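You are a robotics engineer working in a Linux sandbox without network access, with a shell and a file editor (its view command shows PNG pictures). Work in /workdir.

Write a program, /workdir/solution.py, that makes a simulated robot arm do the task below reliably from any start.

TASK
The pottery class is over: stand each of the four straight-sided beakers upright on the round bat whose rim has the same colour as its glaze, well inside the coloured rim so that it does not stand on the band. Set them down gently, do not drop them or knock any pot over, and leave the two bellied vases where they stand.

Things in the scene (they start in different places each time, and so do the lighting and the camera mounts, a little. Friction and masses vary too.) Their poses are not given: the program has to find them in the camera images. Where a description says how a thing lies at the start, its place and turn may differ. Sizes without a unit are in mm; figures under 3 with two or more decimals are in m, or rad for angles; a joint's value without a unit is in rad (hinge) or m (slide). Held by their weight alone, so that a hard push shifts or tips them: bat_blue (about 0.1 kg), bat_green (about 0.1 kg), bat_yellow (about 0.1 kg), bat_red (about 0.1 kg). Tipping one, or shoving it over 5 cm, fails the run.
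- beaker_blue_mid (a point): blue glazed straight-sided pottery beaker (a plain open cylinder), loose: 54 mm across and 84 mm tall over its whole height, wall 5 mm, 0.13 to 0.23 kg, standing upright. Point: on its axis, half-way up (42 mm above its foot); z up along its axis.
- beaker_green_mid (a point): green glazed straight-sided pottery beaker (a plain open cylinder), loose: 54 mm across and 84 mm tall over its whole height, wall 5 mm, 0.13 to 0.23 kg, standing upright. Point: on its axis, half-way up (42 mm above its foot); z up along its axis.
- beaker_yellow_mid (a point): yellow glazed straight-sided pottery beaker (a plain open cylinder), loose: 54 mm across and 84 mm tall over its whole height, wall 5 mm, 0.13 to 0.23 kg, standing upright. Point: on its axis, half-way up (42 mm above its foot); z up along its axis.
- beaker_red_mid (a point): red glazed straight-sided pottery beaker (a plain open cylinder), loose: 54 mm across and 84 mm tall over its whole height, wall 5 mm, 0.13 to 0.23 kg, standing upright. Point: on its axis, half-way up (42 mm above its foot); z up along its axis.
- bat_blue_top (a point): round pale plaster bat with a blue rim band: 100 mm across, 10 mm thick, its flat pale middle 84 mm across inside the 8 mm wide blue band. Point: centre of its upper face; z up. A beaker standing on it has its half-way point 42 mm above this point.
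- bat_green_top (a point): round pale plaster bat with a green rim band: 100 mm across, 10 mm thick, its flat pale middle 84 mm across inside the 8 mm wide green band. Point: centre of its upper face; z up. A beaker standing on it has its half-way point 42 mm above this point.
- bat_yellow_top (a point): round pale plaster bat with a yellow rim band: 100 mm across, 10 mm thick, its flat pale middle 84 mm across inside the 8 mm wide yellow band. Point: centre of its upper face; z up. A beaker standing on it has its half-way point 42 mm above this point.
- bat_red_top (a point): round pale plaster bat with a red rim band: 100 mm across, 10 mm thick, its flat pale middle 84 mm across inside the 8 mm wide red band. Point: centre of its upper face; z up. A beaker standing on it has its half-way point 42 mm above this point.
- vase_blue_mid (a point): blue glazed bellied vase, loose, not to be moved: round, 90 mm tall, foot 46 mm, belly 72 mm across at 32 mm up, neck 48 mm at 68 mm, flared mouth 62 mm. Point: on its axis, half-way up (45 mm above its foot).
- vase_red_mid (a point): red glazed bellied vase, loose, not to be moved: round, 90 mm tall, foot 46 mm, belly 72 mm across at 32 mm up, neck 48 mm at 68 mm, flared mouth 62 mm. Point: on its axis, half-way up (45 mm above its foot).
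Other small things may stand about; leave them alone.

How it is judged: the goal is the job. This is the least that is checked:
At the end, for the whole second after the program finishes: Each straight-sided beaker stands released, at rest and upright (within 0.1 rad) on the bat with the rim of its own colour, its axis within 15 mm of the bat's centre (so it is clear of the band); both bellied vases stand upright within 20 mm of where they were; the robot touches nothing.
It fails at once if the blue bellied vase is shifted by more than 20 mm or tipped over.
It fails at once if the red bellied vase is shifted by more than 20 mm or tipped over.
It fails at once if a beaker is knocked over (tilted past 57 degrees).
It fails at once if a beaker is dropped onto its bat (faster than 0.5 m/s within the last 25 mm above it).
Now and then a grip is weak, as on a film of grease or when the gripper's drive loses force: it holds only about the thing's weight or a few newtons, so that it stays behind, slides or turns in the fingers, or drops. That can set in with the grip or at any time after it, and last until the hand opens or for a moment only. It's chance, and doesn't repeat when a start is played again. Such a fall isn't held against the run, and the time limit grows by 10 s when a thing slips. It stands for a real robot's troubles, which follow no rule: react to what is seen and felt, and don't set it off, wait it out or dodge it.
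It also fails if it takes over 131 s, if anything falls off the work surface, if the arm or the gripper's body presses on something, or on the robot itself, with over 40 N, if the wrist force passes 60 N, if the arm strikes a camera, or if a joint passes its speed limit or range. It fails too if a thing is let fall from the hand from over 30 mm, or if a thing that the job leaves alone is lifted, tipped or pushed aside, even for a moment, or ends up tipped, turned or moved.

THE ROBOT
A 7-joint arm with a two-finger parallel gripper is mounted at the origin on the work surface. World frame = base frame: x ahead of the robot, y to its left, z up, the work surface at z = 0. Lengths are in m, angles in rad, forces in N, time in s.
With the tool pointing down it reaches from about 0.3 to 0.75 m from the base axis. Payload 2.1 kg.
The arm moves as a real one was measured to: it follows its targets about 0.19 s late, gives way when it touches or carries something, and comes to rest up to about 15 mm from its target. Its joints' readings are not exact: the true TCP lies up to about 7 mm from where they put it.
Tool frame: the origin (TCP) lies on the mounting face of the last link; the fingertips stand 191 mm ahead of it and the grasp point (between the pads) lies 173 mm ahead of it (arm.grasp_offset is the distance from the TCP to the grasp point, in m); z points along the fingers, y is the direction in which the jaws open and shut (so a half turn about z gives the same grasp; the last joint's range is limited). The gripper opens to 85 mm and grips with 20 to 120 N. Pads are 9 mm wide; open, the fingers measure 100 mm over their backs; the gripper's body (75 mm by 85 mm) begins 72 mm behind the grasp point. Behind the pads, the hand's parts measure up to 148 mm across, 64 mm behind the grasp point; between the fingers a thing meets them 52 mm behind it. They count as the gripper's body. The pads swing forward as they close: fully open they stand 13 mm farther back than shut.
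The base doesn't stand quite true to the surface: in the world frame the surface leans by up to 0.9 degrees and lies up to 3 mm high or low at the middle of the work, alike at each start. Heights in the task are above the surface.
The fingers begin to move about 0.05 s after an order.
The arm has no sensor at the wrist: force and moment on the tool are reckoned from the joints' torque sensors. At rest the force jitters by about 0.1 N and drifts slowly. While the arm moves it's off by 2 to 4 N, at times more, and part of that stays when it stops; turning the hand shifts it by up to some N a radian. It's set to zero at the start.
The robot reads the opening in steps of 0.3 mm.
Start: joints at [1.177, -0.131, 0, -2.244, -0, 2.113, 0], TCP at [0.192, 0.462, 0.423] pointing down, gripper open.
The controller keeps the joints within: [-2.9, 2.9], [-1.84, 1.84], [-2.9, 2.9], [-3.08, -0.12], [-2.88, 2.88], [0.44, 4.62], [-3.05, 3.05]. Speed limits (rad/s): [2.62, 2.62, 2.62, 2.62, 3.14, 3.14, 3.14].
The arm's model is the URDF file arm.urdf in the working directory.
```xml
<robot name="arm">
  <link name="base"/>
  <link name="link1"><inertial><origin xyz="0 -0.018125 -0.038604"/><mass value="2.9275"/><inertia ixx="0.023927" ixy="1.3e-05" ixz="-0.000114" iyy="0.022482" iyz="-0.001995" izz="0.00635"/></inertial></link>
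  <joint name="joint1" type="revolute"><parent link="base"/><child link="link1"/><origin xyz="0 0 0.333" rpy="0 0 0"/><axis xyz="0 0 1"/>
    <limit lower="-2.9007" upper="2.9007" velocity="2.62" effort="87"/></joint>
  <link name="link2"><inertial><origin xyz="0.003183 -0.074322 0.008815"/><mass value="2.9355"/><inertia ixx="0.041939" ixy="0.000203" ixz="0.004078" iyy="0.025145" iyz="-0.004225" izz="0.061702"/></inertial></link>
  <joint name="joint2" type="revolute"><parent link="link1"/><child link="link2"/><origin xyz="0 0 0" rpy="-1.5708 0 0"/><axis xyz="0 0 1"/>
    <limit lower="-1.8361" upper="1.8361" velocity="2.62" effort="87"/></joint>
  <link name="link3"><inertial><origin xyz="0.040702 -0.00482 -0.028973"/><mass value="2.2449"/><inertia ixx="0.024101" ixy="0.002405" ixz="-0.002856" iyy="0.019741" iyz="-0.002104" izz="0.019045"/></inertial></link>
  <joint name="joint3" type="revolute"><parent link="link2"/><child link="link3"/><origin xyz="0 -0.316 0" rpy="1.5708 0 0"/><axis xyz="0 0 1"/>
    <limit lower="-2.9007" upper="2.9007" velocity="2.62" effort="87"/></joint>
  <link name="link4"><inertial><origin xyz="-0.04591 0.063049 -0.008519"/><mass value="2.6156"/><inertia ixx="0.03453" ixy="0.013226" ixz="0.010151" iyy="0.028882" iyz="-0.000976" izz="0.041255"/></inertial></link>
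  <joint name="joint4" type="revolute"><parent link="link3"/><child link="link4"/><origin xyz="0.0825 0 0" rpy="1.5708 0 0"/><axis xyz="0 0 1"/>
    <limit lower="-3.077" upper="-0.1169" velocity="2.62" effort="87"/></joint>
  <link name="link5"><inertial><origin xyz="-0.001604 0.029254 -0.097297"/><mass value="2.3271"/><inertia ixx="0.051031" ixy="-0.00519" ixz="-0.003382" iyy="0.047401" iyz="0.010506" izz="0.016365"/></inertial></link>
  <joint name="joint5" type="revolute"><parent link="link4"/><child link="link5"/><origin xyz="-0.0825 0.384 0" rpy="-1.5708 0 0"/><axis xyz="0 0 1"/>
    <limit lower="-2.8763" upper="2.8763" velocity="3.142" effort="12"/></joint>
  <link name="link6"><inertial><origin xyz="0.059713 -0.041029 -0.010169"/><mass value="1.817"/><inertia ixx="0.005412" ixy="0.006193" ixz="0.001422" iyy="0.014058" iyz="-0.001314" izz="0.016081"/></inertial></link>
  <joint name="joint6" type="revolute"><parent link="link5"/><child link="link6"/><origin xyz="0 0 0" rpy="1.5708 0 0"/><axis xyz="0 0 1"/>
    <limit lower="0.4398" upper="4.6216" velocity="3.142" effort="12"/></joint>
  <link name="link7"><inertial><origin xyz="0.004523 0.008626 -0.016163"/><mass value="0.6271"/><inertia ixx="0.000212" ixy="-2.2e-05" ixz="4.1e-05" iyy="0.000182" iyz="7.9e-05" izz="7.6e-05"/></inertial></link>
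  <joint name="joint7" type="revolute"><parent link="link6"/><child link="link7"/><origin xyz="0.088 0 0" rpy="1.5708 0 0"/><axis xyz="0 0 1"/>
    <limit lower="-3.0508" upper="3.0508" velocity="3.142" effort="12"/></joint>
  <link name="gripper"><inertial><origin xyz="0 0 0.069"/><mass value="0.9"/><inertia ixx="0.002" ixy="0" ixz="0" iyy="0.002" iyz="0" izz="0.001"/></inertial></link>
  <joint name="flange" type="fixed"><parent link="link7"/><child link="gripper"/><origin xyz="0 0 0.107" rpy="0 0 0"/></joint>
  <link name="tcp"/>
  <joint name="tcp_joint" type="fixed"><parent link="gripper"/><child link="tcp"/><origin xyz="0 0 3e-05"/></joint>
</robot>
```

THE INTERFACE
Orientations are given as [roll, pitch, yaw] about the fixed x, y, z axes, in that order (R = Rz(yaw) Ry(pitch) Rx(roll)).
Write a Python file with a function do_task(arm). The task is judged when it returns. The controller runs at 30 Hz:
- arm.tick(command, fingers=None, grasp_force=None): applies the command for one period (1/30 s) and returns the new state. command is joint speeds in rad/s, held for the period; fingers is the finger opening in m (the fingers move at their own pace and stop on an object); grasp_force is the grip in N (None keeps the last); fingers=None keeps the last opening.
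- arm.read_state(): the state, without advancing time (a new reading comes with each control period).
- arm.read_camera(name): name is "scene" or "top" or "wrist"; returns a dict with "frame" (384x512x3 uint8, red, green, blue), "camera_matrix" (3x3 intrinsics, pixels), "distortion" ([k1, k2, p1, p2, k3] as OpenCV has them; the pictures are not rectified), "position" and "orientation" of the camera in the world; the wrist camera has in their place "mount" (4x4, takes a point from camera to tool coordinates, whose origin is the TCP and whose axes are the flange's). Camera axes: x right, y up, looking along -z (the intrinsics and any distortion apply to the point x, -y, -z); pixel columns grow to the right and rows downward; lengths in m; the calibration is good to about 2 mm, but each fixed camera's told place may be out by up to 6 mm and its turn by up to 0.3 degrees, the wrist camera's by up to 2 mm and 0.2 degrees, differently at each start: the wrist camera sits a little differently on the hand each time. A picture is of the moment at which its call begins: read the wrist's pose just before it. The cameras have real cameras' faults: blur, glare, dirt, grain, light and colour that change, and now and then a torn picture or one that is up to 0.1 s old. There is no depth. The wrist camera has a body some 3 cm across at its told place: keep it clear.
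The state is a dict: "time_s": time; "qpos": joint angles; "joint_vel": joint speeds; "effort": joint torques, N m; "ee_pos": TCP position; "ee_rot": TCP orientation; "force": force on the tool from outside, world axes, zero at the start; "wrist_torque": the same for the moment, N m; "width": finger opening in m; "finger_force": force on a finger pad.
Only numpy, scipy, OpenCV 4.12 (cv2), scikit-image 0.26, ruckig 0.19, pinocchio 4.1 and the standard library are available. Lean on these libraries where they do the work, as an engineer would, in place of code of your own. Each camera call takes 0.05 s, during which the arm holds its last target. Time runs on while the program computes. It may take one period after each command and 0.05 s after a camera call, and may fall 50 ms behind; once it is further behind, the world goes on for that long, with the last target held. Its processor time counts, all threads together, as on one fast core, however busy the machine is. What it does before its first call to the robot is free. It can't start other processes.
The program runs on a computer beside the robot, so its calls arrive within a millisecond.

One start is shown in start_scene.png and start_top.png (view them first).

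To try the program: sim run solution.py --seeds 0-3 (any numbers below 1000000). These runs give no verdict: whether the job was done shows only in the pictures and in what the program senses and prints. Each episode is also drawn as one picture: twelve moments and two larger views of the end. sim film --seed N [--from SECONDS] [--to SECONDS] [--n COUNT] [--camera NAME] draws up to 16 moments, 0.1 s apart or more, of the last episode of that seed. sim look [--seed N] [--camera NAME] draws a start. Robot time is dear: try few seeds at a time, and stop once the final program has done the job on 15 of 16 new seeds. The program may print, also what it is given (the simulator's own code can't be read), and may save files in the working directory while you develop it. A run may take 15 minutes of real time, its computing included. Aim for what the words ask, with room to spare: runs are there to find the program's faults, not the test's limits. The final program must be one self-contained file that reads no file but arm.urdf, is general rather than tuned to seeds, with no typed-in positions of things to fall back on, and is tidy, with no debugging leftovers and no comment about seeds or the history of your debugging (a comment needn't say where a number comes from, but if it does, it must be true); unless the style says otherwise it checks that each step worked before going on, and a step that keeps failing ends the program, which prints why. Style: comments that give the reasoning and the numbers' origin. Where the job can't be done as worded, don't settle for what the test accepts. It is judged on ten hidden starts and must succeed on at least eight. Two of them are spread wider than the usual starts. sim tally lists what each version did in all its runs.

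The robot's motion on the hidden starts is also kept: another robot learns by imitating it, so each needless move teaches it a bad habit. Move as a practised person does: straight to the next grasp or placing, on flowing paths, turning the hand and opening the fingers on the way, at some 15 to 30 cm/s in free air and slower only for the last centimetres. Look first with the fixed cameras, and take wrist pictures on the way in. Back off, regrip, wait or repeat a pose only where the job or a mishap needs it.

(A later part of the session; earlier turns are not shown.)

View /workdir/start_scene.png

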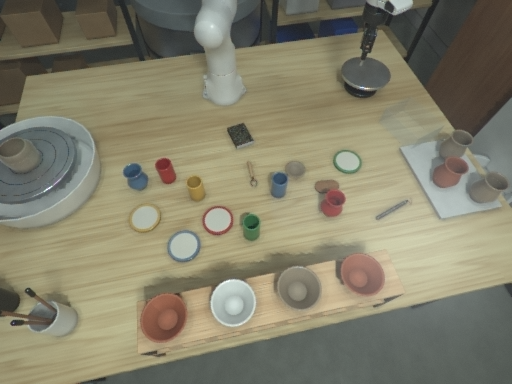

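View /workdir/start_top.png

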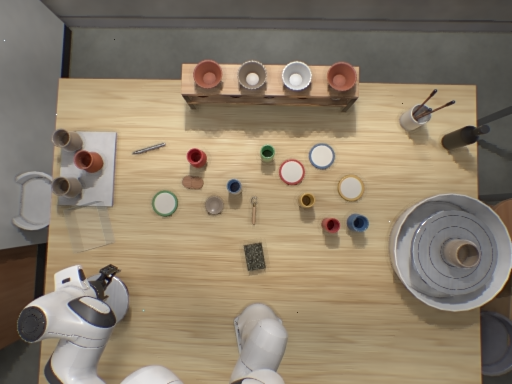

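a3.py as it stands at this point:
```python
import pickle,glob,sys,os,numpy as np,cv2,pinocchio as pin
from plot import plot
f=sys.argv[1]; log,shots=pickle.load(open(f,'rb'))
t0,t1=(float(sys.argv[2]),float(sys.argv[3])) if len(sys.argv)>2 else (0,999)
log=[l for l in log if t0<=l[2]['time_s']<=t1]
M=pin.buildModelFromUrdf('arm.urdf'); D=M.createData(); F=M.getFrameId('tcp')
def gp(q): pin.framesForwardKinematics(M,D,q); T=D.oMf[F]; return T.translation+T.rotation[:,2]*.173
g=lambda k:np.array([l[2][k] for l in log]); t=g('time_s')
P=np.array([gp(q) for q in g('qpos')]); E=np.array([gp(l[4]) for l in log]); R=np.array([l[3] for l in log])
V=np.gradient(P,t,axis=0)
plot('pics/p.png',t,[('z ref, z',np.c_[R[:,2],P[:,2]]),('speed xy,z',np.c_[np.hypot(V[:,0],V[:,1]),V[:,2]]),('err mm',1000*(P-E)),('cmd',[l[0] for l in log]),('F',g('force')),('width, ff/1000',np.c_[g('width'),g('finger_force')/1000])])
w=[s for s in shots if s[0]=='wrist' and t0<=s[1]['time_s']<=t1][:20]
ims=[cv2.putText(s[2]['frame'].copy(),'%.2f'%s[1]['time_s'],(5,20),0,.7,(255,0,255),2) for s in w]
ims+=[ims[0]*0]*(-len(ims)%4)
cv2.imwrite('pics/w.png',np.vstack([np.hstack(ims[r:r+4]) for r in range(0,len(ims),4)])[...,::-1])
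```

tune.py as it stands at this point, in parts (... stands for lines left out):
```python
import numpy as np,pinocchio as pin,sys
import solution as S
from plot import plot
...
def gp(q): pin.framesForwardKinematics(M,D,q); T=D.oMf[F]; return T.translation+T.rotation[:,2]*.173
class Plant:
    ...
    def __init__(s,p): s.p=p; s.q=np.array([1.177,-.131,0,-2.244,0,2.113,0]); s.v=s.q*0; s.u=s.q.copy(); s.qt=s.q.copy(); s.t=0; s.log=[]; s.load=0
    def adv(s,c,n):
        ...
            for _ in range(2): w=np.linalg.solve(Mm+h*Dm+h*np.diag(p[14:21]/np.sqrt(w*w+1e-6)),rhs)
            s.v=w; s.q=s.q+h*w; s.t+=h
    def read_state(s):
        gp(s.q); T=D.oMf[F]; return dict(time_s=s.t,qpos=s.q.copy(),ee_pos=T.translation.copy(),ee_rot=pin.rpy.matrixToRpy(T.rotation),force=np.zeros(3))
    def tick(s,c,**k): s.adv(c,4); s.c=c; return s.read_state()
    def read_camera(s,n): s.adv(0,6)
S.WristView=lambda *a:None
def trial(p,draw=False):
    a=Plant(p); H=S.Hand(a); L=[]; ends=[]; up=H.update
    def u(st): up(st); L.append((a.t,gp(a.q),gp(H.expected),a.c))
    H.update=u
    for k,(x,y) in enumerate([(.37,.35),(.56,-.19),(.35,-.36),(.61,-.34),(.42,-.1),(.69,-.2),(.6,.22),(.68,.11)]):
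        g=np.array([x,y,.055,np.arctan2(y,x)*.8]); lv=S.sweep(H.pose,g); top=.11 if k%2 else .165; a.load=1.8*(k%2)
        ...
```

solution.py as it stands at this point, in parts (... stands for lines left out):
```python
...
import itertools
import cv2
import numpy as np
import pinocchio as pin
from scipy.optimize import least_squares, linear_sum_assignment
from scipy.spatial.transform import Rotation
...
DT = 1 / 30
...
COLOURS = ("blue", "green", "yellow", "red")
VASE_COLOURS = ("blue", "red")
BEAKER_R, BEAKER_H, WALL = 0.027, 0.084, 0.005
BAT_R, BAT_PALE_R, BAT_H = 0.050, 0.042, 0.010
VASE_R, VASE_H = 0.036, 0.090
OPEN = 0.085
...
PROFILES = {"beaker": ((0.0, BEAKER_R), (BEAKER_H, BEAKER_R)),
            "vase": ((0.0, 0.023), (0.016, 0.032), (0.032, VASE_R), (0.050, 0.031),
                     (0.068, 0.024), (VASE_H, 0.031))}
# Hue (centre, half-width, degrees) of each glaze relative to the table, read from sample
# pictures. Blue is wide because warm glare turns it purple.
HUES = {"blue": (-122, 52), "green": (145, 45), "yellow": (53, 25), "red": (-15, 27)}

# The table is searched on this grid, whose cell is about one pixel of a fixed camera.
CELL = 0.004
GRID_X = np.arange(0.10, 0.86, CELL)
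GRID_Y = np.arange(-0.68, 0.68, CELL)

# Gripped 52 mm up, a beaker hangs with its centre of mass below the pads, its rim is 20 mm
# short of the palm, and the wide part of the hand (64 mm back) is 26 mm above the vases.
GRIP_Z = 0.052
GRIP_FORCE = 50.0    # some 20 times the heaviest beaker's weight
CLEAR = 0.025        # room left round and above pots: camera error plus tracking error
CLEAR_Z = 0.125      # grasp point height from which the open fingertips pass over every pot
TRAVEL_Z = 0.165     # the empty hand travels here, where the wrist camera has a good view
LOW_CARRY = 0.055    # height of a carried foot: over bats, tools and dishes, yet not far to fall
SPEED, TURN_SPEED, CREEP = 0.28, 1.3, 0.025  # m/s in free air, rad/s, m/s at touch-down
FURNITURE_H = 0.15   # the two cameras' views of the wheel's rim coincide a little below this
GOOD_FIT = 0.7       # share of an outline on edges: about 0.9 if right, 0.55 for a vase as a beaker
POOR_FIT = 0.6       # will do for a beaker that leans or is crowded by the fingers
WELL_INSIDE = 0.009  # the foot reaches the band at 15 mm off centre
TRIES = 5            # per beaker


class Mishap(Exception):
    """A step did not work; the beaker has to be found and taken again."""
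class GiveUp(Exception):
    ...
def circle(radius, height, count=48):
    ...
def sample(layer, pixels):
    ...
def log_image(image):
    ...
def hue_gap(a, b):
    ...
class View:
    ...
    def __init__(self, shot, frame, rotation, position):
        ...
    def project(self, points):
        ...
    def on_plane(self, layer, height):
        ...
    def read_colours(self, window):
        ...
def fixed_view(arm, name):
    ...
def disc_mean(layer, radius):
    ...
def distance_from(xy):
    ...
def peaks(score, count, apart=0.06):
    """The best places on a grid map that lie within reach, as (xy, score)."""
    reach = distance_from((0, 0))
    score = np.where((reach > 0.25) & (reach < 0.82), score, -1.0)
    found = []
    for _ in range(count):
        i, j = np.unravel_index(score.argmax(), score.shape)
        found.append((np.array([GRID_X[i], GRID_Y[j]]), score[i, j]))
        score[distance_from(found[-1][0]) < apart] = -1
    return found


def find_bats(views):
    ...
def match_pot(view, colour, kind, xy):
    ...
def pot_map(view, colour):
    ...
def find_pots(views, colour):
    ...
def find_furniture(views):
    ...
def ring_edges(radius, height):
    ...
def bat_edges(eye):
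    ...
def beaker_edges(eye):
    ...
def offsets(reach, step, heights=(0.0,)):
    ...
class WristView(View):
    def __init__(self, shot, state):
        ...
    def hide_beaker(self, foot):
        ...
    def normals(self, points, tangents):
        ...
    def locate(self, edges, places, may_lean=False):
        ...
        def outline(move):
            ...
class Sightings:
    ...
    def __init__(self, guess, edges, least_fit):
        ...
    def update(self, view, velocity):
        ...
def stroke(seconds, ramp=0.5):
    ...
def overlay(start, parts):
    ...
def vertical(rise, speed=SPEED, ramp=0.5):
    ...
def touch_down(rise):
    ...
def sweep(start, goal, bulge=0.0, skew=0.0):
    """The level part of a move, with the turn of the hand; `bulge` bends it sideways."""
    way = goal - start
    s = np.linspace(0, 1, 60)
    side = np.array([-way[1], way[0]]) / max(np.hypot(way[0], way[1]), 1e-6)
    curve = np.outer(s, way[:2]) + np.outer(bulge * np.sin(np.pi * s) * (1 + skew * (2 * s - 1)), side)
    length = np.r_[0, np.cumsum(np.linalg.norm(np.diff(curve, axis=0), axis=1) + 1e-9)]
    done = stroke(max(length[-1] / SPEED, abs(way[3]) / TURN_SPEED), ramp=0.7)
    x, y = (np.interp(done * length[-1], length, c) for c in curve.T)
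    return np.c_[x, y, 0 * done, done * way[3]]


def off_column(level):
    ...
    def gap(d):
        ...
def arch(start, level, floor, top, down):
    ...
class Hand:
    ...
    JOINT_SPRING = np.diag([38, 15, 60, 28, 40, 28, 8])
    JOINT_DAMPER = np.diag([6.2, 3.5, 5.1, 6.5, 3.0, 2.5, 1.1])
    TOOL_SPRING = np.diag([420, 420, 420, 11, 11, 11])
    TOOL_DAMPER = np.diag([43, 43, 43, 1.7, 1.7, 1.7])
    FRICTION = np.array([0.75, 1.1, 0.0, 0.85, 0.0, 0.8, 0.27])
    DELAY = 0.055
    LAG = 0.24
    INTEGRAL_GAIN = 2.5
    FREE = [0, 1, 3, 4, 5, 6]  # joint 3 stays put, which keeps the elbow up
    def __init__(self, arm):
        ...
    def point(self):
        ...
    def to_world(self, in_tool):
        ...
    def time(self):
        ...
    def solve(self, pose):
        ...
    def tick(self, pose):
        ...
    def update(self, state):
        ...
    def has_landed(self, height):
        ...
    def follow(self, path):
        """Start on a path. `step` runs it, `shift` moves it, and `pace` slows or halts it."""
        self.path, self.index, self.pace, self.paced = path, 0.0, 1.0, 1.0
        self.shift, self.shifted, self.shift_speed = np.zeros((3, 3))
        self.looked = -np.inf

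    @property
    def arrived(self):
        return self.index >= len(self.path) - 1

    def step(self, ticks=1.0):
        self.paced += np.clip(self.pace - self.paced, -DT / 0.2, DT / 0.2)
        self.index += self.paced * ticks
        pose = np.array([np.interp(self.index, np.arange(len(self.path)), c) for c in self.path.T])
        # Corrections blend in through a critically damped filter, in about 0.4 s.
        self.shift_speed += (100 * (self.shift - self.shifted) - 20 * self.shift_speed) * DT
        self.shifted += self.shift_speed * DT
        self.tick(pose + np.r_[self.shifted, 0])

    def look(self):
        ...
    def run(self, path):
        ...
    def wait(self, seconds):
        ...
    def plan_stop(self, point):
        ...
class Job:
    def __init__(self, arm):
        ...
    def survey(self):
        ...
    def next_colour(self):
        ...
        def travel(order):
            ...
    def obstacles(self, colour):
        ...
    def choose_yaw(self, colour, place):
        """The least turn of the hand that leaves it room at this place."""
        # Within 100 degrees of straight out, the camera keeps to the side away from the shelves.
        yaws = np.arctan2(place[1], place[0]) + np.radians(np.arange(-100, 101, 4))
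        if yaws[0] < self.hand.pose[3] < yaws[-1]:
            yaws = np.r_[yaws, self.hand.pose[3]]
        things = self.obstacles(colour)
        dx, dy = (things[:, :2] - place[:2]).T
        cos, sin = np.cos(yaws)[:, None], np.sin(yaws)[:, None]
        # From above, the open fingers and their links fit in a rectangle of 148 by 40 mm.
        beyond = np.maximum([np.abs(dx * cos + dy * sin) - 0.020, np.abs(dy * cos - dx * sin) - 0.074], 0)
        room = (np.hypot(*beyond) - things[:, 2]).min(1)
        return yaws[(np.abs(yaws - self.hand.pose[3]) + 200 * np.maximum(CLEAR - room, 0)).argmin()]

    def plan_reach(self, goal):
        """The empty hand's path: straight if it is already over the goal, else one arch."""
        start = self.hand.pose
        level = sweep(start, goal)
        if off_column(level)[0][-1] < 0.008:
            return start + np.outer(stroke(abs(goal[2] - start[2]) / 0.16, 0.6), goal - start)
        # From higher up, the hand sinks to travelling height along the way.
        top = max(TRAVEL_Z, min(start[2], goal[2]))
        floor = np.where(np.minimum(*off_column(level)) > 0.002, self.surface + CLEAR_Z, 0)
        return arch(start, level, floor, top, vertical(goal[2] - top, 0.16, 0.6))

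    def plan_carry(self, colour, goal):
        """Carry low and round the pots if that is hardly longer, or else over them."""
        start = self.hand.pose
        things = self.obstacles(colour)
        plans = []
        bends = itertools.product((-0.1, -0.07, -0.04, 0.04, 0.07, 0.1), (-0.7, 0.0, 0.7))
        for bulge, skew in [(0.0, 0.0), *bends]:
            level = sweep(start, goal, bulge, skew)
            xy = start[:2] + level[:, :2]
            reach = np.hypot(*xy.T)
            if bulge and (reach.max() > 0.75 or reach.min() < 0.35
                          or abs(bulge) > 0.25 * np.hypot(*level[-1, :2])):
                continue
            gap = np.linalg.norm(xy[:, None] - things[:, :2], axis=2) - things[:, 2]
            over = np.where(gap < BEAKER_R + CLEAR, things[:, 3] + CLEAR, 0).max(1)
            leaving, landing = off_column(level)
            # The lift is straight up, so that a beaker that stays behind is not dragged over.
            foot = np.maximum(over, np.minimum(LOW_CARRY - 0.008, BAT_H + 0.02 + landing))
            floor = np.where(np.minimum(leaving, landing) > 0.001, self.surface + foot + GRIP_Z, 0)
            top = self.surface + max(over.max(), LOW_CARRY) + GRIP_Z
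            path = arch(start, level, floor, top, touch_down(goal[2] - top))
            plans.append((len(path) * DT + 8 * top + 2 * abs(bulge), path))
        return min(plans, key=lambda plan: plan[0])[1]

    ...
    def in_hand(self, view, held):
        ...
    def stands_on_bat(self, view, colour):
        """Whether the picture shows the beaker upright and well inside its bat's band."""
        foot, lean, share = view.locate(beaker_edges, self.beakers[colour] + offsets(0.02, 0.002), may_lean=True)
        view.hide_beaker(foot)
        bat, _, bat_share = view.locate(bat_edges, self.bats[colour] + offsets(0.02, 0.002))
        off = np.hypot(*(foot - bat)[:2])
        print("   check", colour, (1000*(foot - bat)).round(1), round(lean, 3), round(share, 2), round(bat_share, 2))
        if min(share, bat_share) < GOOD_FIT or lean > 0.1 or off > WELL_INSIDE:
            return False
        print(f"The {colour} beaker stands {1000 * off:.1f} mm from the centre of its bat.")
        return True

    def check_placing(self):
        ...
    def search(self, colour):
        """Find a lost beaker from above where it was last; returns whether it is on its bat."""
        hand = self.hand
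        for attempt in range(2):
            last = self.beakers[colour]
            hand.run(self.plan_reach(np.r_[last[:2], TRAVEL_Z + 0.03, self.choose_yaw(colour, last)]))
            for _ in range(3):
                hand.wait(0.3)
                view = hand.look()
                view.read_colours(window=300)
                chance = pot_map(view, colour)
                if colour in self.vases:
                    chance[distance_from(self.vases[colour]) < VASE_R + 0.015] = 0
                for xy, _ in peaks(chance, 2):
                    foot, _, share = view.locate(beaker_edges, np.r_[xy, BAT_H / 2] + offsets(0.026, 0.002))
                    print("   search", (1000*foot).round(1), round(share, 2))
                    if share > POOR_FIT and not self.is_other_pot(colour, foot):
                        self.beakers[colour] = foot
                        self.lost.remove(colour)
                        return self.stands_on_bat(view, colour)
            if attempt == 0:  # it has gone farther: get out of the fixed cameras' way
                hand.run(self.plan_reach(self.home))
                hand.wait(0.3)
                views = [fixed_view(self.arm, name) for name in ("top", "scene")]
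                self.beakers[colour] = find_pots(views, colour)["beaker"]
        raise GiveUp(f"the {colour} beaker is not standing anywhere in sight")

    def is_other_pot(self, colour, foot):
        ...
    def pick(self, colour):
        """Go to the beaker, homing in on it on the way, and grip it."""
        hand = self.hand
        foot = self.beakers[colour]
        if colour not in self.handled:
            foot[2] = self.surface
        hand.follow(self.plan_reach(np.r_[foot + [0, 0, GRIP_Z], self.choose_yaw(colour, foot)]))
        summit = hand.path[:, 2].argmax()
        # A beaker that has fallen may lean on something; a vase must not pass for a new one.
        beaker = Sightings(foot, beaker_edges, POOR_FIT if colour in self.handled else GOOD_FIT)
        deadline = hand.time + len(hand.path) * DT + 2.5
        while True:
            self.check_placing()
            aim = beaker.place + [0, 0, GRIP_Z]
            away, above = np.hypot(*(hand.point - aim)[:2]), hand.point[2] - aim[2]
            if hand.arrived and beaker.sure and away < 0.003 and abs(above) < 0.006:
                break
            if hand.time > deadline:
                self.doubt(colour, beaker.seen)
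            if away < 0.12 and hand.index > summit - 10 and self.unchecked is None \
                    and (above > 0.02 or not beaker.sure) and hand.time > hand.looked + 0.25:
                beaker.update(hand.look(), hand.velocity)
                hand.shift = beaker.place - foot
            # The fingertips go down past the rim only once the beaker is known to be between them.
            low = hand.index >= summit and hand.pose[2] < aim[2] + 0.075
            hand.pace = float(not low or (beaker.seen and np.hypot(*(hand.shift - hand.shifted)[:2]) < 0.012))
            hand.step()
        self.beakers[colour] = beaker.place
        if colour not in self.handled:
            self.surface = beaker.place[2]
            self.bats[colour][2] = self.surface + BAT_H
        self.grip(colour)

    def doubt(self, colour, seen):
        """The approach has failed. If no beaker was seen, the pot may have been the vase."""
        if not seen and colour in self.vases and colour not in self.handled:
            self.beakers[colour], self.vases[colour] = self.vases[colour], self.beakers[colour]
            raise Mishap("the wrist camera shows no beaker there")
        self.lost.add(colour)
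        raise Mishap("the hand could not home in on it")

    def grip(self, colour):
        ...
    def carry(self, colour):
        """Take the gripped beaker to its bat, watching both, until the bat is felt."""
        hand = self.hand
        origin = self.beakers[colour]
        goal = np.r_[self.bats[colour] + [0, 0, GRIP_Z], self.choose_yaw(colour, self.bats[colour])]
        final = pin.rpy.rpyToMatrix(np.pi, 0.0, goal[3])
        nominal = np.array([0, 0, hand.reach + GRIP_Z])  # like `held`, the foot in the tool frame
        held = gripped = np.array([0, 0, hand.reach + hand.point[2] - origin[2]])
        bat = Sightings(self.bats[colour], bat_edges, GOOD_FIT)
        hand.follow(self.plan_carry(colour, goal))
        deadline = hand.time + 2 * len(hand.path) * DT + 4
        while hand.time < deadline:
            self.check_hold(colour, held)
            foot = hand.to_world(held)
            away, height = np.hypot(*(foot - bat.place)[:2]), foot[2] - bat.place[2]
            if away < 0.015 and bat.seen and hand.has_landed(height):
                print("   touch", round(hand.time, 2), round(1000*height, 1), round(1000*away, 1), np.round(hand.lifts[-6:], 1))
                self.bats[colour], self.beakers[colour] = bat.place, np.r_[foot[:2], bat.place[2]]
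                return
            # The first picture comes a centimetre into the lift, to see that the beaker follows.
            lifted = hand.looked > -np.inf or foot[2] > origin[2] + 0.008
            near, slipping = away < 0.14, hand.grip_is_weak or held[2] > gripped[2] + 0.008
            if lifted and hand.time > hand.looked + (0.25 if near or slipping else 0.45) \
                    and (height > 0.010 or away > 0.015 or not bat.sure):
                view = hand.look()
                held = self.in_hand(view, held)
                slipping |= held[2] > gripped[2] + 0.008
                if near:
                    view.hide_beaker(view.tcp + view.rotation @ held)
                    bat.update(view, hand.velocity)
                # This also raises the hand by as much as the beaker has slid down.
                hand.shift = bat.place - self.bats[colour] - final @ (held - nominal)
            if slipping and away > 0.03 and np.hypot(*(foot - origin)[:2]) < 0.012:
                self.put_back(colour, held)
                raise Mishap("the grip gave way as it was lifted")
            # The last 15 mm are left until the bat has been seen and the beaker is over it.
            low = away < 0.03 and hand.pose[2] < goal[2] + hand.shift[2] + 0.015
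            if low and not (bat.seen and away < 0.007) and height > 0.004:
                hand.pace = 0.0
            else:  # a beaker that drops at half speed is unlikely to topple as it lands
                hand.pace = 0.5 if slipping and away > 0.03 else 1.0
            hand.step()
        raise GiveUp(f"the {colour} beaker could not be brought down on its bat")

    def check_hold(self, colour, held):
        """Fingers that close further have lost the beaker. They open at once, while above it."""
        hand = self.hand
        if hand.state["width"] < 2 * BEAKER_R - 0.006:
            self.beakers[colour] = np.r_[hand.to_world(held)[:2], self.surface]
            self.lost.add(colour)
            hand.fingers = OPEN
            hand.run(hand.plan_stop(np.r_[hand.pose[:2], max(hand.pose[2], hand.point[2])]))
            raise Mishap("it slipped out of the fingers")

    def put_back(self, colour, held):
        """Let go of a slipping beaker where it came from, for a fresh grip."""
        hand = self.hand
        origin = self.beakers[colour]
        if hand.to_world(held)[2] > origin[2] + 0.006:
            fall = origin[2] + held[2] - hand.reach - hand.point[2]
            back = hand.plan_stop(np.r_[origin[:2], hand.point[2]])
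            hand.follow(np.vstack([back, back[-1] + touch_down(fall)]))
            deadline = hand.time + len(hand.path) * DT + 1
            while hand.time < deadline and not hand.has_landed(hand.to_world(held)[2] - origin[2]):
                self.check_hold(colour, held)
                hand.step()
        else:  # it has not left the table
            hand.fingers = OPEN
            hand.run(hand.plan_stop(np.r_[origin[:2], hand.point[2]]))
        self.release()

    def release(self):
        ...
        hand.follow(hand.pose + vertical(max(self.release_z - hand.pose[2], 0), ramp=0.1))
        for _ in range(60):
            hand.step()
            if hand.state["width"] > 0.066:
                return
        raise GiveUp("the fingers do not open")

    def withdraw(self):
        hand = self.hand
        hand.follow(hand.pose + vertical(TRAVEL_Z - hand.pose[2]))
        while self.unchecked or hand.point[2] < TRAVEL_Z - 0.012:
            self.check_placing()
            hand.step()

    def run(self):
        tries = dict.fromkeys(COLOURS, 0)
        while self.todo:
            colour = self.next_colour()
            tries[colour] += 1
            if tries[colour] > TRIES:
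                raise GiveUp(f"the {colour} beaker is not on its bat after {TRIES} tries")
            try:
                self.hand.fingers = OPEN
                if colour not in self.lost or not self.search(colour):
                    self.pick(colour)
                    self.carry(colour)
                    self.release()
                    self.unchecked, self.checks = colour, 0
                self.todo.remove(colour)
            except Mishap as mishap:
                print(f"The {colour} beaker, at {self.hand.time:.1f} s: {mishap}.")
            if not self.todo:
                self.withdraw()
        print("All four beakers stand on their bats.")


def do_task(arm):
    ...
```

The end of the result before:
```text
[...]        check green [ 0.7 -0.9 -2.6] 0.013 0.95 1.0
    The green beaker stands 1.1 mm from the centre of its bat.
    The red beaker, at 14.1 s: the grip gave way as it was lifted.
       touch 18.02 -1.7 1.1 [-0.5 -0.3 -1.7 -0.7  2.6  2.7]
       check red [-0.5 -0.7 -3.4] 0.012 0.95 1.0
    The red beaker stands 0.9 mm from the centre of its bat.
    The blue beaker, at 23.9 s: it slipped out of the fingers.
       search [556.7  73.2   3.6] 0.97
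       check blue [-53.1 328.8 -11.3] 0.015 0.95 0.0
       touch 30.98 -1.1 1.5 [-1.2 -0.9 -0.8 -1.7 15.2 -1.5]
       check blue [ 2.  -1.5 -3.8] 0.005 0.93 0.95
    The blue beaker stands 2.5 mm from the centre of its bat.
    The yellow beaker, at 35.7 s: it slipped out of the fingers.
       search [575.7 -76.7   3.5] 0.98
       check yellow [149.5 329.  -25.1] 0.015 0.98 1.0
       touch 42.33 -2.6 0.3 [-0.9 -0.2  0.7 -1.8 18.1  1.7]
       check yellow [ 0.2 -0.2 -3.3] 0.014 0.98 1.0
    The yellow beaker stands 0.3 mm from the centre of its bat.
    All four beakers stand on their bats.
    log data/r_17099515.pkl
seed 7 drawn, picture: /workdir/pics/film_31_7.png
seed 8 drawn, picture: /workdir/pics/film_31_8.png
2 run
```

```bash
cd /workdir; python3 a3.py data/r_17075694.pkl 20.5 34; sim film --seed 7 --from 21 --to 23.4 --n 12 --camera wrist; grep -B8 "green beaker, at 4.7" o2.txt
```

View /workdir/pics/w.png

```text
picture: /workdir/pics/part_0_7.png
    log data/r_17075694.pkl
seed 8: ran (44.58 s, 0.2 s of it while the program computed)
  peaks (forces smoothed over 0.04 s; joint_speed as a share of its limit): {'wrist_N': 12.16, 'joint_speed': 0.45}
  printed:
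       sight beaker_edges [507. 349. 164.] [605.4 315.1   0.8] 0.91
       sight beaker_edges [578. 323. 147.] [603.  313.3   3.6] 0.95
       sight beaker_edges [603. 316. 103.] [602.4 312.8   4.8] 0.97
       held 4.3 [ -2.1   2.3 242.3] 0.038 0.91
    The green beaker, at 4.7 s: it slipped out of the fingers.
```

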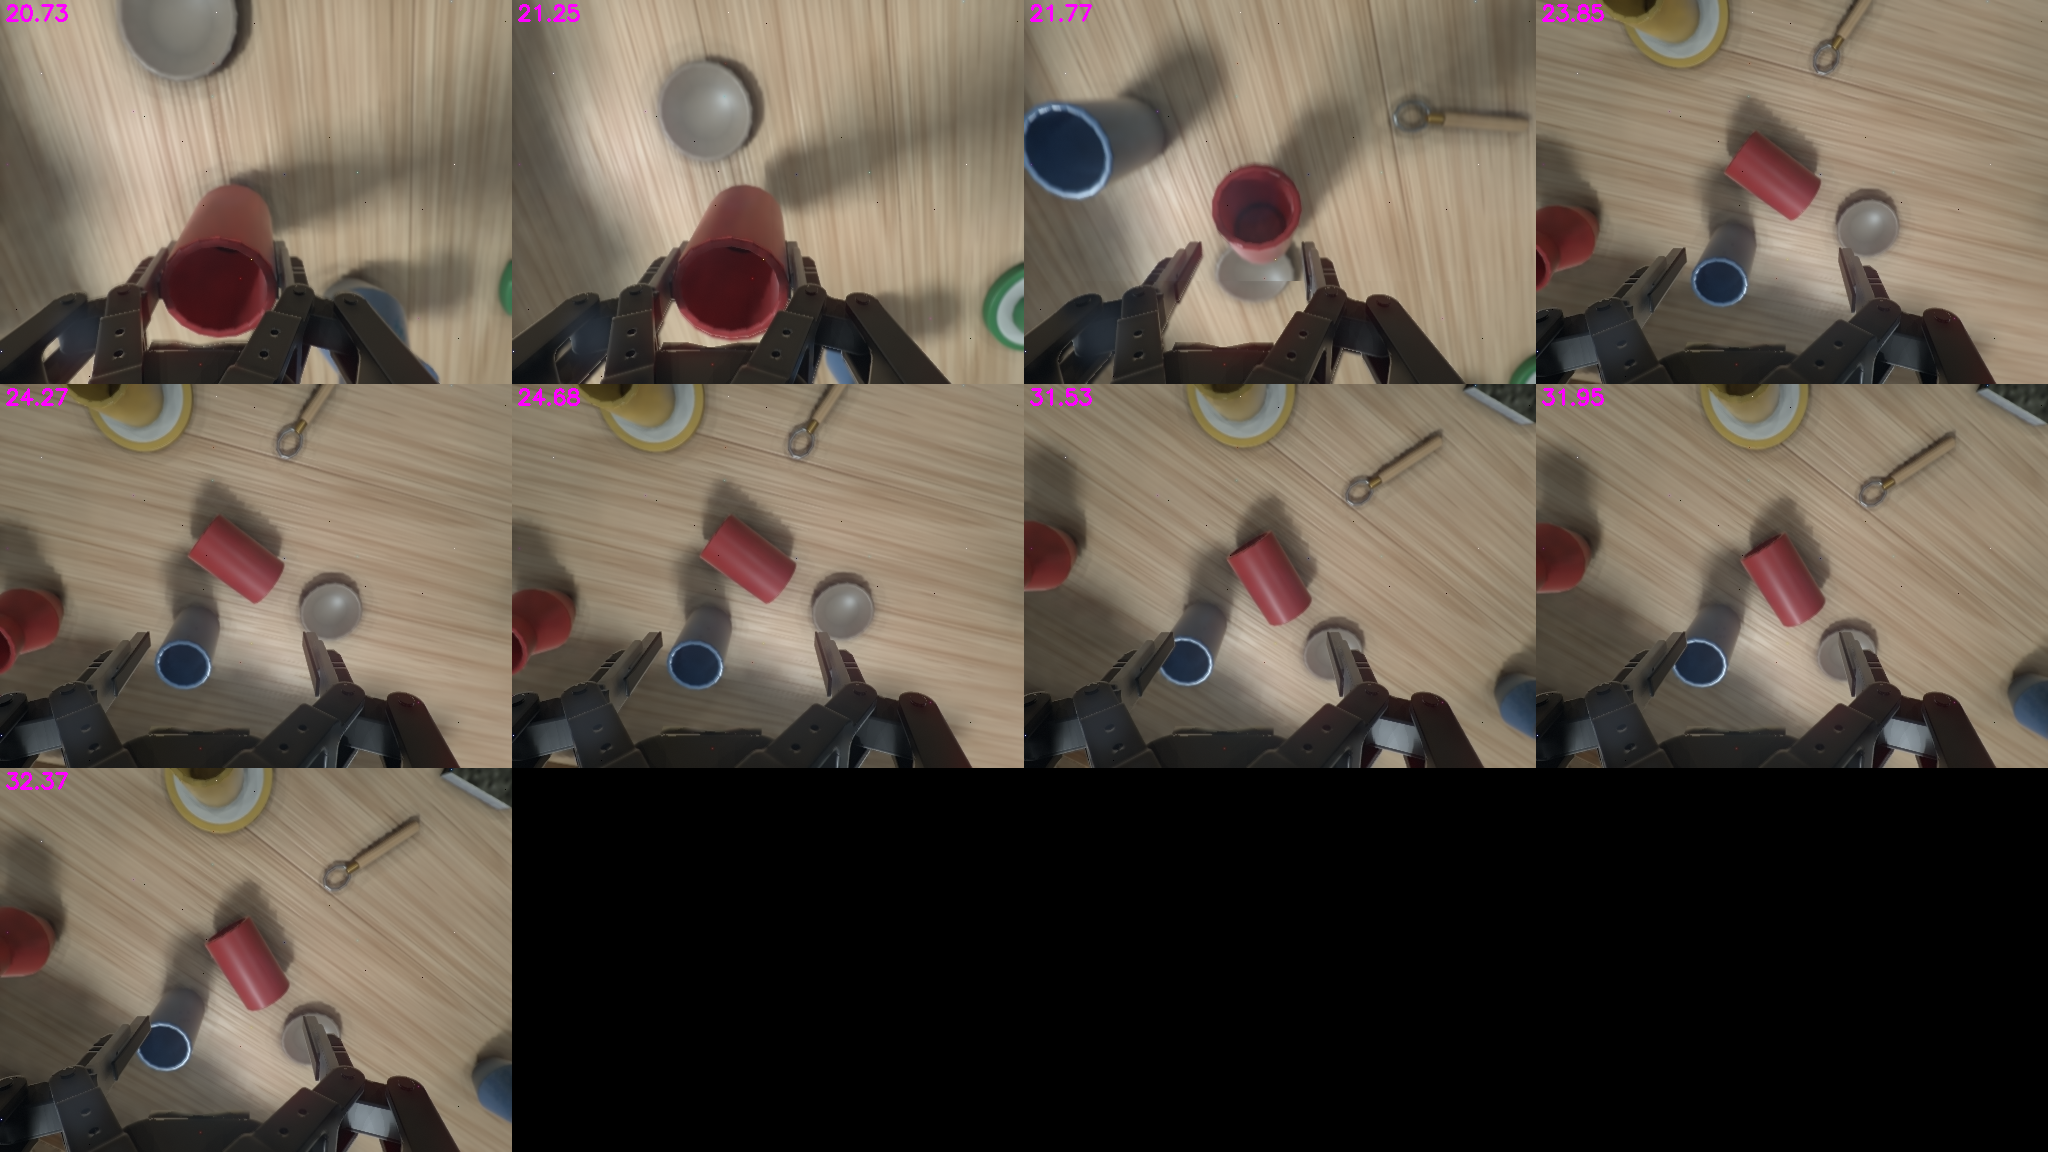

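```bash
cd /workdir; python3 - <<'E'
import re
s=open('solution.py').read()
s=re.sub(r'\n *print\("   [^\n]*','',s)
def rep(a,b):
    global s
    assert s.count(a)==1,(a,s.count(a)); s=s.replace(a,b)
rep('''    length = np.r_[0, np.cumsum''','''    # A straight line across the table may pass nearer the base than the elbow can fold.
    inner = min(INNER_R, np.hypot(*start[:2]) - 0.01, np.hypot(*goal[:2]) - 0.01)
    outward = side if side @ start[:2] > 0 else -side
    while np.hypot(*(start[:2] + curve).T).min() < inner:
        curve += np.outer(0.005 * np.sin(np.pi * s), outward)
    length = np.r_[0, np.cumsum''')
rep('''GRID_Y = np.arange(-0.68, 0.68, CELL)
''','''GRID_Y = np.arange(-0.68, 0.68, CELL)
# The arm reaches from 0.3 to 0.75 m. Paths keep well off the inner limit; the outer one,
# with the half-width of the hand added, bounds the room that is searched and moved in.
INNER_R, OUTER_R = 0.39, 0.82
''')
rep("(reach < 0.82)","(reach < OUTER_R)")
rep('''        room = (np.hypot(*beyond) - things[:, 2]).min(1)
''','''        room = (np.hypot(*beyond) - things[:, 2]).min(1)
        room = np.minimum(room, OUTER_R - np.hypot(*place[:2]) - 0.074 * np.abs(np.sin(yaws - radial)))
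''')
rep("        yaws = np.arctan2(place[1], place[0]) + np.radians(","        radial = np.arctan2(place[1], place[0])\n        yaws = radial + np.radians(")
rep('''        # From higher up, the hand sinks to travelling height along the way.
        top = max(TRAVEL_Z, min(start[2], goal[2]))
''','''        top = max(TRAVEL_Z, start[2], goal[2])
''')
rep('''            reach = np.hypot(*xy.T)
            if bulge and (reach.max() > 0.75 or reach.min() < 0.35
                          or abs(bulge) > 0.25 * np.hypot(*level[-1, :2])):
''','''            if bulge and (np.hypot(*xy.T).max() > 0.74 or abs(bulge) > 0.25 * np.hypot(*level[-1, :2])):
''')
rep("bat_edges, GOOD_FIT)","bat_edges, POOR_FIT)")
rep('''        # A beaker that has fallen may lean on something; a vase must not pass for a new one.
        beaker = Sightings(foot, beaker_edges, POOR_FIT if colour in self.handled else GOOD_FIT)
''','''        beaker = Sightings(foot, beaker_edges, GOOD_FIT if self.may_be_vase(colour) else POOR_FIT)
''')
rep('''    def doubt(self''','''    def may_be_vase(self, colour):
        return colour in self.vases and colour not in self.handled

    def doubt(self''')
rep("if not seen and colour in self.vases and colour not in self.handled:","if not seen and self.may_be_vase(colour):")
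rep("POOR_FIT = 0.6       # will do for a beaker that leans or is crowded by the fingers","POOR_FIT = 0.6       # will do where it cannot be a vase: leaves room for blur, glare and fingers")
rep("if min(share, bat_share) < GOOD_FIT","if min(share, bat_share) < POOR_FIT")
rep('''                held = self.in_hand(view, held)
''','''                held = self.in_hand(view, held)
                foot = view.tcp + view.rotation @ held
''')
rep("view.hide_beaker(view.tcp + view.rotation @ held)","view.hide_beaker(foot)")
rep("self.put_back(colour, held)","self.put_back(colour, held, aloft=foot[2] > origin[2] + 0.008)")
rep("def put_back(self, colour, held):","def put_back(self, colour, held, aloft):")
rep("if hand.to_world(held)[2] > origin[2] + 0.006:","if aloft:")
rep("        else:  # it has not left the table\n","        else:\n")
rep('''            # The last 15 mm are left until the bat has been seen and the beaker is over it.
            low = away < 0.03 and hand.pose[2] < goal[2] + hand.shift[2] + 0.015
            if low and not (bat.seen and away < 0.007) and height > 0.004:
''','''            # The last centimetres are left until the bat has been seen and the beaker is over it.
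            low = hand.descending and hand.pose[2] < goal[2] + hand.shift[2] + 0.02
            if low and (not bat.seen or (0.003 < height < 0.010 and away > 0.007)):
''')
rep("        summit = hand.path[:, 2].argmax()\n","")
rep("hand.index > summit - 10","hand.index > hand.summit - 10")
rep("low = hand.index >= summit and","low = hand.descending and")
rep('''        self.looked = -np.inf
''','''        self.summit, self.looked = path[:, 2].argmax(), -np.inf
''')
rep('''    def step(self, ticks''','''    @property
    def descending(self):
        return self.index >= self.summit

    def step(self, ticks''')
a=s.index('    def withdraw('); b=s.index('    def run(self):\n        tries')
s=s[:a]+'''    def move(self, path):
        """Move the empty hand, with a look at the beaker it is leaving."""
        self.hand.follow(path)
        while not self.hand.arrived or self.unchecked:
            self.check_placing()
            self.hand.step()

'''+s[b:]
rep("                self.withdraw()\n","                self.move(self.hand.pose + vertical(max(TRAVEL_Z - self.hand.pose[2], 0)))\n")
s=s.replace("hand.run(self.plan_reach(","self.move(self.plan_reach(")
rep('''            hand.run(hand.plan_stop(np.r_[hand.pose[:2], max(hand.pose[2], hand.point[2])]))''','''            hand.run(hand.plan_stop(np.r_[hand.pose[:2], max(hand.pose[2], hand.point[2])]))''')
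open('solution.py','w').write(s)
E
cat >> dev.py <<'E'
_loc=WristView.locate
def _l(self,edges,places,may_lean=False):
    r=_loc(self,edges,places,may_lean); print('   fit',edges.__name__,may_lean,round(H[0].time,2),(1000*(self.tcp-[0,0,.173])).round(),(1000*r[0]).round(1),round(r[1],3),round(r[2],2)); return r
WristView.locate=_l
E
cat > plantest.py <<'E'
# offline: planner + plant on random wide layouts, checking reach, speeds and clearances
import re
exec(open('tune.py').read().split("S.WristView")[0])
rng=np.random.default_rng(0); worst=[]
import time
for n in range(40):
    pts=[]
    while len(pts)<10:
        r,a=rng.uniform(.36,.76),rng.uniform(-1,1); p=np.array([r*np.cos(a),r*np.sin(a),0])
        if all(np.linalg.norm(p-q)>(.11 if len(pts)>=6 else .088) for q in pts): pts.append(p)
    S.Job.survey=lambda s:None
    a=Plant(PF); tk=a.tick
    def rs(o=a.read_state): return dict(o(),finger_force=50)
    a.read_state=rs
    J=S.Job(a); J.beakers=dict(zip(S.COLOURS,pts[:4])); J.vases=dict(zip(S.VASE_COLOURS,pts[4:6])); J.bats={c:p+[0,0,.01] for c,p in zip(S.COLOURS,pts[6:])}; J.furniture=np.zeros((0,2)); H=J.hand
    vmax=0;clr=1;hop=0;ct=0;fc=1
    while J.todo:
        c=J.next_colour(); th=J.obstacles(c)
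        for held,g in ((0,J.beakers[c]),(1,J.bats[c])):
            g=np.r_[g+[0,0,S.GRIP_Z],J.choose_yaw(c,g)]; t=time.process_time(); path=J.plan_carry(c,g) if held else J.plan_reach(g); ct=max(ct,time.process_time()-t)
            hop+=held and path[:,2].max()>.14; H.follow(path)
            while H.index<len(path)+8:
                H.step(); p=H.point; vmax=max(vmax,abs(a.v/M.velocityLimit).max()); d=th[:,:2]-p[:2]
                if held: clr=min(clr,np.maximum(np.hypot(*d.T)-th[:,2]-.027,p[2]-.052-th[:,3]).min())
                y=H.state['ee_rot'][2]; u=abs(d@[np.cos(y),np.sin(y)]); w=abs(d@[-np.sin(y),np.cos(y)])
                for dz,hw,hl in ((-.015,.006,.05),(.02,.015,.058),(.04,.02,.068),(.06,.02,.074)):
                    fc=min(fc,np.maximum(np.hypot(np.maximum(u-hw,0),np.maximum(w-hl,0))-np.minimum(th[:,2],.033),p[2]+dz-th[:,3]).min())
        J.beakers[c]=J.bats[c]; J.handled.add(c); J.todo.remove(c)
    worst.append((vmax,clr,fc,hop,ct,a.t))
w=np.array(worst); print(w.min(0).round(3),w.max(0).round(3),w.mean(0).round(3),np.sort(w[:,2])[:6].round(3))
E
OMP_NUM_THREADS=1 python3 plantest.py; cat solution.py | sed -n '/^class Job/,$p'
```

```text
[ 2.8100e-01  1.9000e-02 -2.7000e-02  0.0000e+00  3.0000e-03  2.2533e+01] [ 4.8600e-01  5.9000e-02 -2.7000e-02  3.0000e+00  9.0000e-03  3.2567e+01] [ 4.0000e-01  2.5000e-02 -2.7000e-02  1.1000e+00  5.0000e-03  2.5592e+01] [-0.027 -0.027 -0.027 -0.027 -0.027 -0.027]
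class Job:
    def __init__(self, arm):
        self.arm = arm
        self.hand = Hand(arm)
        self.home = self.hand.pose.copy()
        self.todo = list(COLOURS)
        self.lost = set()      # beakers that are not known to stand where they were left
        self.handled = set()   # beakers that have been in the hand
        self.unchecked = None  # the beaker last set down, until a picture has confirmed it
        self.surface = 0.0     # the table's height in the arm's frame, where last measured
        self.survey()

    def survey(self):
        for _ in range(TRIES):
            views = [fixed_view(self.arm, name) for name in ("top", "scene")]
            try:
                self.bats = find_bats(views)
                pots = {c: find_pots(views, c) for c in COLOURS}
            except Mishap as mishap:
                reason = mishap
                continue
            self.beakers = {c: pots[c]["beaker"] for c in COLOURS}
            self.vases = {c: pots[c]["vase"] for c in VASE_COLOURS}
            self.furniture = find_furniture(views)
            return
        raise GiveUp(reason)

    # ---- planning

    def next_colour(self):
        """A lost beaker, or else the first of the order with the least empty-handed travel."""
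        def travel(order):
            starts = [self.hand.pose[:2]] + [self.bats[c][:2] for c in order]
            return sum(np.linalg.norm(self.beakers[c][:2] - s) for c, s in zip(order, starts))
        return min(itertools.permutations(sorted(self.lost) or self.todo), key=travel)[0]

    def obstacles(self, colour):
        """Rows of (x, y, radius, height above the table) for all that is tall, bar this beaker."""
        rows = [[*p[:2], BEAKER_R, BEAKER_H + BAT_H * (c in self.handled)]
                for c, p in self.beakers.items() if c != colour]
        rows += [[*p[:2], VASE_R, VASE_H] for p in self.vases.values()]
        return np.array(rows + [[*p, 0.0, FURNITURE_H] for p in self.furniture])

    def choose_yaw(self, colour, place):
        """The least turn of the hand that leaves it room at this place."""
        # Within 100 degrees of straight out, the camera keeps to the side away from the shelves.
        radial = np.arctan2(place[1], place[0])
        yaws = radial + np.radians(np.arange(-100, 101, 4))
        if yaws[0] < self.hand.pose[3] < yaws[-1]:
            yaws = np.r_[yaws, self.hand.pose[3]]
        things = self.obstacles(colour)
        dx, dy = (things[:, :2] - place[:2]).T
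        cos, sin = np.cos(yaws)[:, None], np.sin(yaws)[:, None]
        # From above, the open fingers and their links fit in a rectangle of 148 by 40 mm.
        beyond = np.maximum([np.abs(dx * cos + dy * sin) - 0.020, np.abs(dy * cos - dx * sin) - 0.074], 0)
        room = (np.hypot(*beyond) - things[:, 2]).min(1)
        room = np.minimum(room, OUTER_R - np.hypot(*place[:2]) - 0.074 * np.abs(np.sin(yaws - radial)))
        return yaws[(np.abs(yaws - self.hand.pose[3]) + 200 * np.maximum(CLEAR - room, 0)).argmin()]

    def plan_reach(self, goal):
        """The empty hand's path: straight if it is already over the goal, else one arch."""
        start = self.hand.pose
        level = sweep(start, goal)
        if off_column(level)[0][-1] < 0.008:
            return start + np.outer(stroke(abs(goal[2] - start[2]) / 0.16, 0.6), goal - start)
        top = max(TRAVEL_Z, start[2], goal[2])
        floor = np.where(np.minimum(*off_column(level)) > 0.002, self.surface + CLEAR_Z, 0)
        return arch(start, level, floor, top, vertical(goal[2] - top, 0.16, 0.6))

    def plan_carry(self, colour, goal):
        """Carry low and round the pots if that is hardly longer, or else over them."""
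        start = self.hand.pose
        things = self.obstacles(colour)
        plans = []
        bends = itertools.product((-0.1, -0.07, -0.04, 0.04, 0.07, 0.1), (-0.7, 0.0, 0.7))
        for bulge, skew in [(0.0, 0.0), *bends]:
            level = sweep(start, goal, bulge, skew)
            xy = start[:2] + level[:, :2]
            if bulge and (np.hypot(*xy.T).max() > 0.74 or abs(bulge) > 0.25 * np.hypot(*level[-1, :2])):
                continue
            gap = np.linalg.norm(xy[:, None] - things[:, :2], axis=2) - things[:, 2]
            over = np.where(gap < BEAKER_R + CLEAR, things[:, 3] + CLEAR, 0).max(1)
            leaving, landing = off_column(level)
            # The lift is straight up, so that a beaker that stays behind is not dragged over.
            foot = np.maximum(over, np.minimum(LOW_CARRY - 0.008, BAT_H + 0.02 + landing))
            floor = np.where(np.minimum(leaving, landing) > 0.001, self.surface + foot + GRIP_Z, 0)
            top = self.surface + max(over.max(), LOW_CARRY) + GRIP_Z
            path = arch(start, level, floor, top, touch_down(goal[2] - top))
            plans.append((len(path) * DT + 8 * top + 2 * abs(bulge), path))
        return min(plans, key=lambda plan: plan[0])[1]

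    # ---- looking

    def in_hand(self, view, held):
        """The held beaker's foot in the tool frame; it may have slid down or turned."""
        places = view.tcp + view.rotation @ held + offsets(0.004, 0.002, np.arange(-0.04, 0.011, 0.002))
        foot, lean, share = view.locate(beaker_edges, places, may_lean=True)
        return view.rotation.T @ (foot - view.tcp) if share > POOR_FIT else held

    def stands_on_bat(self, view, colour):
        """Whether the picture shows the beaker upright and well inside its bat's band."""
        foot, lean, share = view.locate(beaker_edges, self.beakers[colour] + offsets(0.02, 0.002), may_lean=True)
        view.hide_beaker(foot)
        bat, _, bat_share = view.locate(bat_edges, self.bats[colour] + offsets(0.02, 0.002))
        off = np.hypot(*(foot - bat)[:2])
        if min(share, bat_share) < POOR_FIT or lean > 0.1 or off > WELL_INSIDE:
            return False
        print(f"The {colour} beaker stands {1000 * off:.1f} mm from the centre of its bat.")
        return True

    def check_placing(self):
        """On the way up from a beaker just set down, see that all is well with it."""
        hand, colour = self.hand, self.unchecked
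        if colour is None or hand.point[2] < self.release_z + 0.015 or hand.time < hand.looked + 0.15:
            return
        self.checks += 1
        if self.stands_on_bat(hand.look(), colour):
            self.unchecked = None
        elif self.checks == 3:
            self.unchecked = None
            self.todo.append(colour)
            self.lost.add(colour)

    def search(self, colour):
        """Find a lost beaker from above where it was last; returns whether it is on its bat."""
        hand = self.hand
        for attempt in range(2):
            last = self.beakers[colour]
            self.move(self.plan_reach(np.r_[last[:2], TRAVEL_Z + 0.03, self.choose_yaw(colour, last)]))
            for _ in range(3):
                hand.wait(0.3)
                view = hand.look()
                view.read_colours(window=300)
                chance = pot_map(view, colour)
                if colour in self.vases:
                    chance[distance_from(self.vases[colour]) < VASE_R + 0.015] = 0
                for xy, _ in peaks(chance, 2):
                    foot, _, share = view.locate(beaker_edges, np.r_[xy, BAT_H / 2] + offsets(0.026, 0.002))
                    if share > POOR_FIT and not self.is_other_pot(colour, foot):
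                        self.beakers[colour] = foot
                        self.lost.remove(colour)
                        return self.stands_on_bat(view, colour)
            if attempt == 0:  # it has gone farther: get out of the fixed cameras' way
                self.move(self.plan_reach(self.home))
                hand.wait(0.3)
                views = [fixed_view(self.arm, name) for name in ("top", "scene")]
                self.beakers[colour] = find_pots(views, colour)["beaker"]
        raise GiveUp(f"the {colour} beaker is not standing anywhere in sight")

    def is_other_pot(self, colour, foot):
        return np.linalg.norm(self.obstacles(colour)[:, :2] - foot[:2], axis=1).min() < BEAKER_R

    # ---- handling

    def pick(self, colour):
        """Go to the beaker, homing in on it on the way, and grip it."""
        hand = self.hand
        foot = self.beakers[colour]
        if colour not in self.handled:
            foot[2] = self.surface
        hand.follow(self.plan_reach(np.r_[foot + [0, 0, GRIP_Z], self.choose_yaw(colour, foot)]))
        beaker = Sightings(foot, beaker_edges, GOOD_FIT if self.may_be_vase(colour) else POOR_FIT)
        deadline = hand.time + len(hand.path) * DT + 2.5
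        while True:
            self.check_placing()
            aim = beaker.place + [0, 0, GRIP_Z]
            away, above = np.hypot(*(hand.point - aim)[:2]), hand.point[2] - aim[2]
            if hand.arrived and beaker.sure and away < 0.003 and abs(above) < 0.006:
                break
            if hand.time > deadline:
                self.doubt(colour, beaker.seen)
            if away < 0.12 and hand.index > hand.summit - 10 and self.unchecked is None \
                    and (above > 0.02 or not beaker.sure) and hand.time > hand.looked + 0.25:
                beaker.update(hand.look(), hand.velocity)
                hand.shift = beaker.place - foot
            # The fingertips go down past the rim only once the beaker is known to be between them.
            low = hand.descending and hand.pose[2] < aim[2] + 0.075
            hand.pace = float(not low or (beaker.seen and np.hypot(*(hand.shift - hand.shifted)[:2]) < 0.012))
            hand.step()
        self.beakers[colour] = beaker.place
        if colour not in self.handled:
            self.surface = beaker.place[2]
            self.bats[colour][2] = self.surface + BAT_H
        self.grip(colour)

    def may_be_vase(self, colour):
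        return colour in self.vases and colour not in self.handled

    def doubt(self, colour, seen):
        """The approach has failed. If no beaker was seen, the pot may have been the vase."""
        if not seen and self.may_be_vase(colour):
            self.beakers[colour], self.vases[colour] = self.vases[colour], self.beakers[colour]
            raise Mishap("the wrist camera shows no beaker there")
        self.lost.add(colour)
        raise Mishap("the hand could not home in on it")

    def grip(self, colour):
        hand = self.hand
        hand.fingers = 0.0
        self.handled.add(colour)
        widths = []
        for _ in range(45):
            hand.step()
            widths.append(hand.state["width"])
            if widths[-1] < 0.07 and len(widths) > 2 and widths[-2] - widths[-1] < 0.0005:
                break
        if abs(widths[-1] - 2 * BEAKER_R) > 0.005:
            self.release()
            self.lost.add(colour)
            raise Mishap(f"the fingers closed to {1000 * widths[-1]:.0f} mm")

    def carry(self, colour):
        """Take the gripped beaker to its bat, watching both, until the bat is felt."""
        hand = self.hand
        origin = self.beakers[colour]
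        goal = np.r_[self.bats[colour] + [0, 0, GRIP_Z], self.choose_yaw(colour, self.bats[colour])]
        final = pin.rpy.rpyToMatrix(np.pi, 0.0, goal[3])
        nominal = np.array([0, 0, hand.reach + GRIP_Z])  # like `held`, the foot in the tool frame
        held = gripped = np.array([0, 0, hand.reach + hand.point[2] - origin[2]])
        bat = Sightings(self.bats[colour], bat_edges, POOR_FIT)
        hand.follow(self.plan_carry(colour, goal))
        deadline = hand.time + 2 * len(hand.path) * DT + 4
        while hand.time < deadline:
            self.check_hold(colour, held)
            foot = hand.to_world(held)
            away, height = np.hypot(*(foot - bat.place)[:2]), foot[2] - bat.place[2]
            if away < 0.015 and bat.seen and hand.has_landed(height):
                self.bats[colour], self.beakers[colour] = bat.place, np.r_[foot[:2], bat.place[2]]
                return
            # The first picture comes a centimetre into the lift, to see that the beaker follows.
            lifted = hand.looked > -np.inf or foot[2] > origin[2] + 0.008
            near, slipping = away < 0.14, hand.grip_is_weak or held[2] > gripped[2] + 0.008
            if lifted and hand.time > hand.looked + (0.25 if near or slipping else 0.45) \
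                    and (height > 0.010 or away > 0.015 or not bat.sure):
                view = hand.look()
                held = self.in_hand(view, held)
                foot = view.tcp + view.rotation @ held
                slipping |= held[2] > gripped[2] + 0.008
                if near:
                    view.hide_beaker(foot)
                    bat.update(view, hand.velocity)
                # This also raises the hand by as much as the beaker has slid down.
                hand.shift = bat.place - self.bats[colour] - final @ (held - nominal)
            if slipping and away > 0.03 and np.hypot(*(foot - origin)[:2]) < 0.012:
                self.put_back(colour, held, aloft=foot[2] > origin[2] + 0.008)
                raise Mishap("the grip gave way as it was lifted")
            # The last centimetres are left until the bat has been seen and the beaker is over it.
            low = hand.descending and hand.pose[2] < goal[2] + hand.shift[2] + 0.02
            if low and (not bat.seen or (0.003 < height < 0.010 and away > 0.007)):
                hand.pace = 0.0
            else:  # a beaker that drops at half speed is unlikely to topple as it lands
                hand.pace = 0.5 if slipping and away > 0.03 else 1.0
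            hand.step()
        raise GiveUp(f"the {colour} beaker could not be brought down on its bat")

    def check_hold(self, colour, held):
        """Fingers that close further have lost the beaker. They open at once, while above it."""
        hand = self.hand
        if hand.state["width"] < 2 * BEAKER_R - 0.006:
            self.beakers[colour] = np.r_[hand.to_world(held)[:2], self.surface]
            self.lost.add(colour)
            hand.fingers = OPEN
            hand.run(hand.plan_stop(np.r_[hand.pose[:2], max(hand.pose[2], hand.point[2])]))
            raise Mishap("it slipped out of the fingers")

    def put_back(self, colour, held, aloft):
        """Let go of a slipping beaker where it came from, for a fresh grip."""
        hand = self.hand
        origin = self.beakers[colour]
        if aloft:
            fall = origin[2] + held[2] - hand.reach - hand.point[2]
            back = hand.plan_stop(np.r_[origin[:2], hand.point[2]])
            hand.follow(np.vstack([back, back[-1] + touch_down(fall)]))
            deadline = hand.time + len(hand.path) * DT + 1
            while hand.time < deadline and not hand.has_landed(hand.to_world(held)[2] - origin[2]):
                self.check_hold(colour, held)
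                hand.step()
        else:
            hand.fingers = OPEN
            hand.run(hand.plan_stop(np.r_[origin[:2], hand.point[2]]))
        self.release()

    def release(self):
        """Open the fingers, and meanwhile stop pressing down."""
        hand = self.hand
        hand.fingers = OPEN
        self.release_z = hand.point[2]
        hand.follow(hand.pose + vertical(max(self.release_z - hand.pose[2], 0), ramp=0.1))
        for _ in range(60):
            hand.step()
            if hand.state["width"] > 0.066:
                return
        raise GiveUp("the fingers do not open")

    def move(self, path):
        """Move the empty hand, with a look at the beaker it is leaving."""
        self.hand.follow(path)
        while not self.hand.arrived or self.unchecked:
            self.check_placing()
            self.hand.step()

    def run(self):
        tries = dict.fromkeys(COLOURS, 0)
        while self.todo:
            colour = self.next_colour()
            tries[colour] += 1
            if tries[colour] > TRIES:
                raise GiveUp(f"the {colour} beaker is not on its bat after {TRIES} tries")
            try:
                self.hand.fingers = OPEN
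                if colour not in self.lost or not self.search(colour):
                    self.pick(colour)
                    self.carry(colour)
                    self.release()
                    self.unchecked, self.checks = colour, 0
                self.todo.remove(colour)
            except Mishap as mishap:
                print(f"The {colour} beaker, at {self.hand.time:.1f} s: {mishap}.")
            if not self.todo:
                self.move(self.hand.pose + vertical(max(TRAVEL_Z - self.hand.pose[2], 0)))
        print("All four beakers stand on their bats.")


def do_task(arm):
    try:
        Job(arm).run()
    except GiveUp as reason:
        print(f"Stopped: {reason}.")
```

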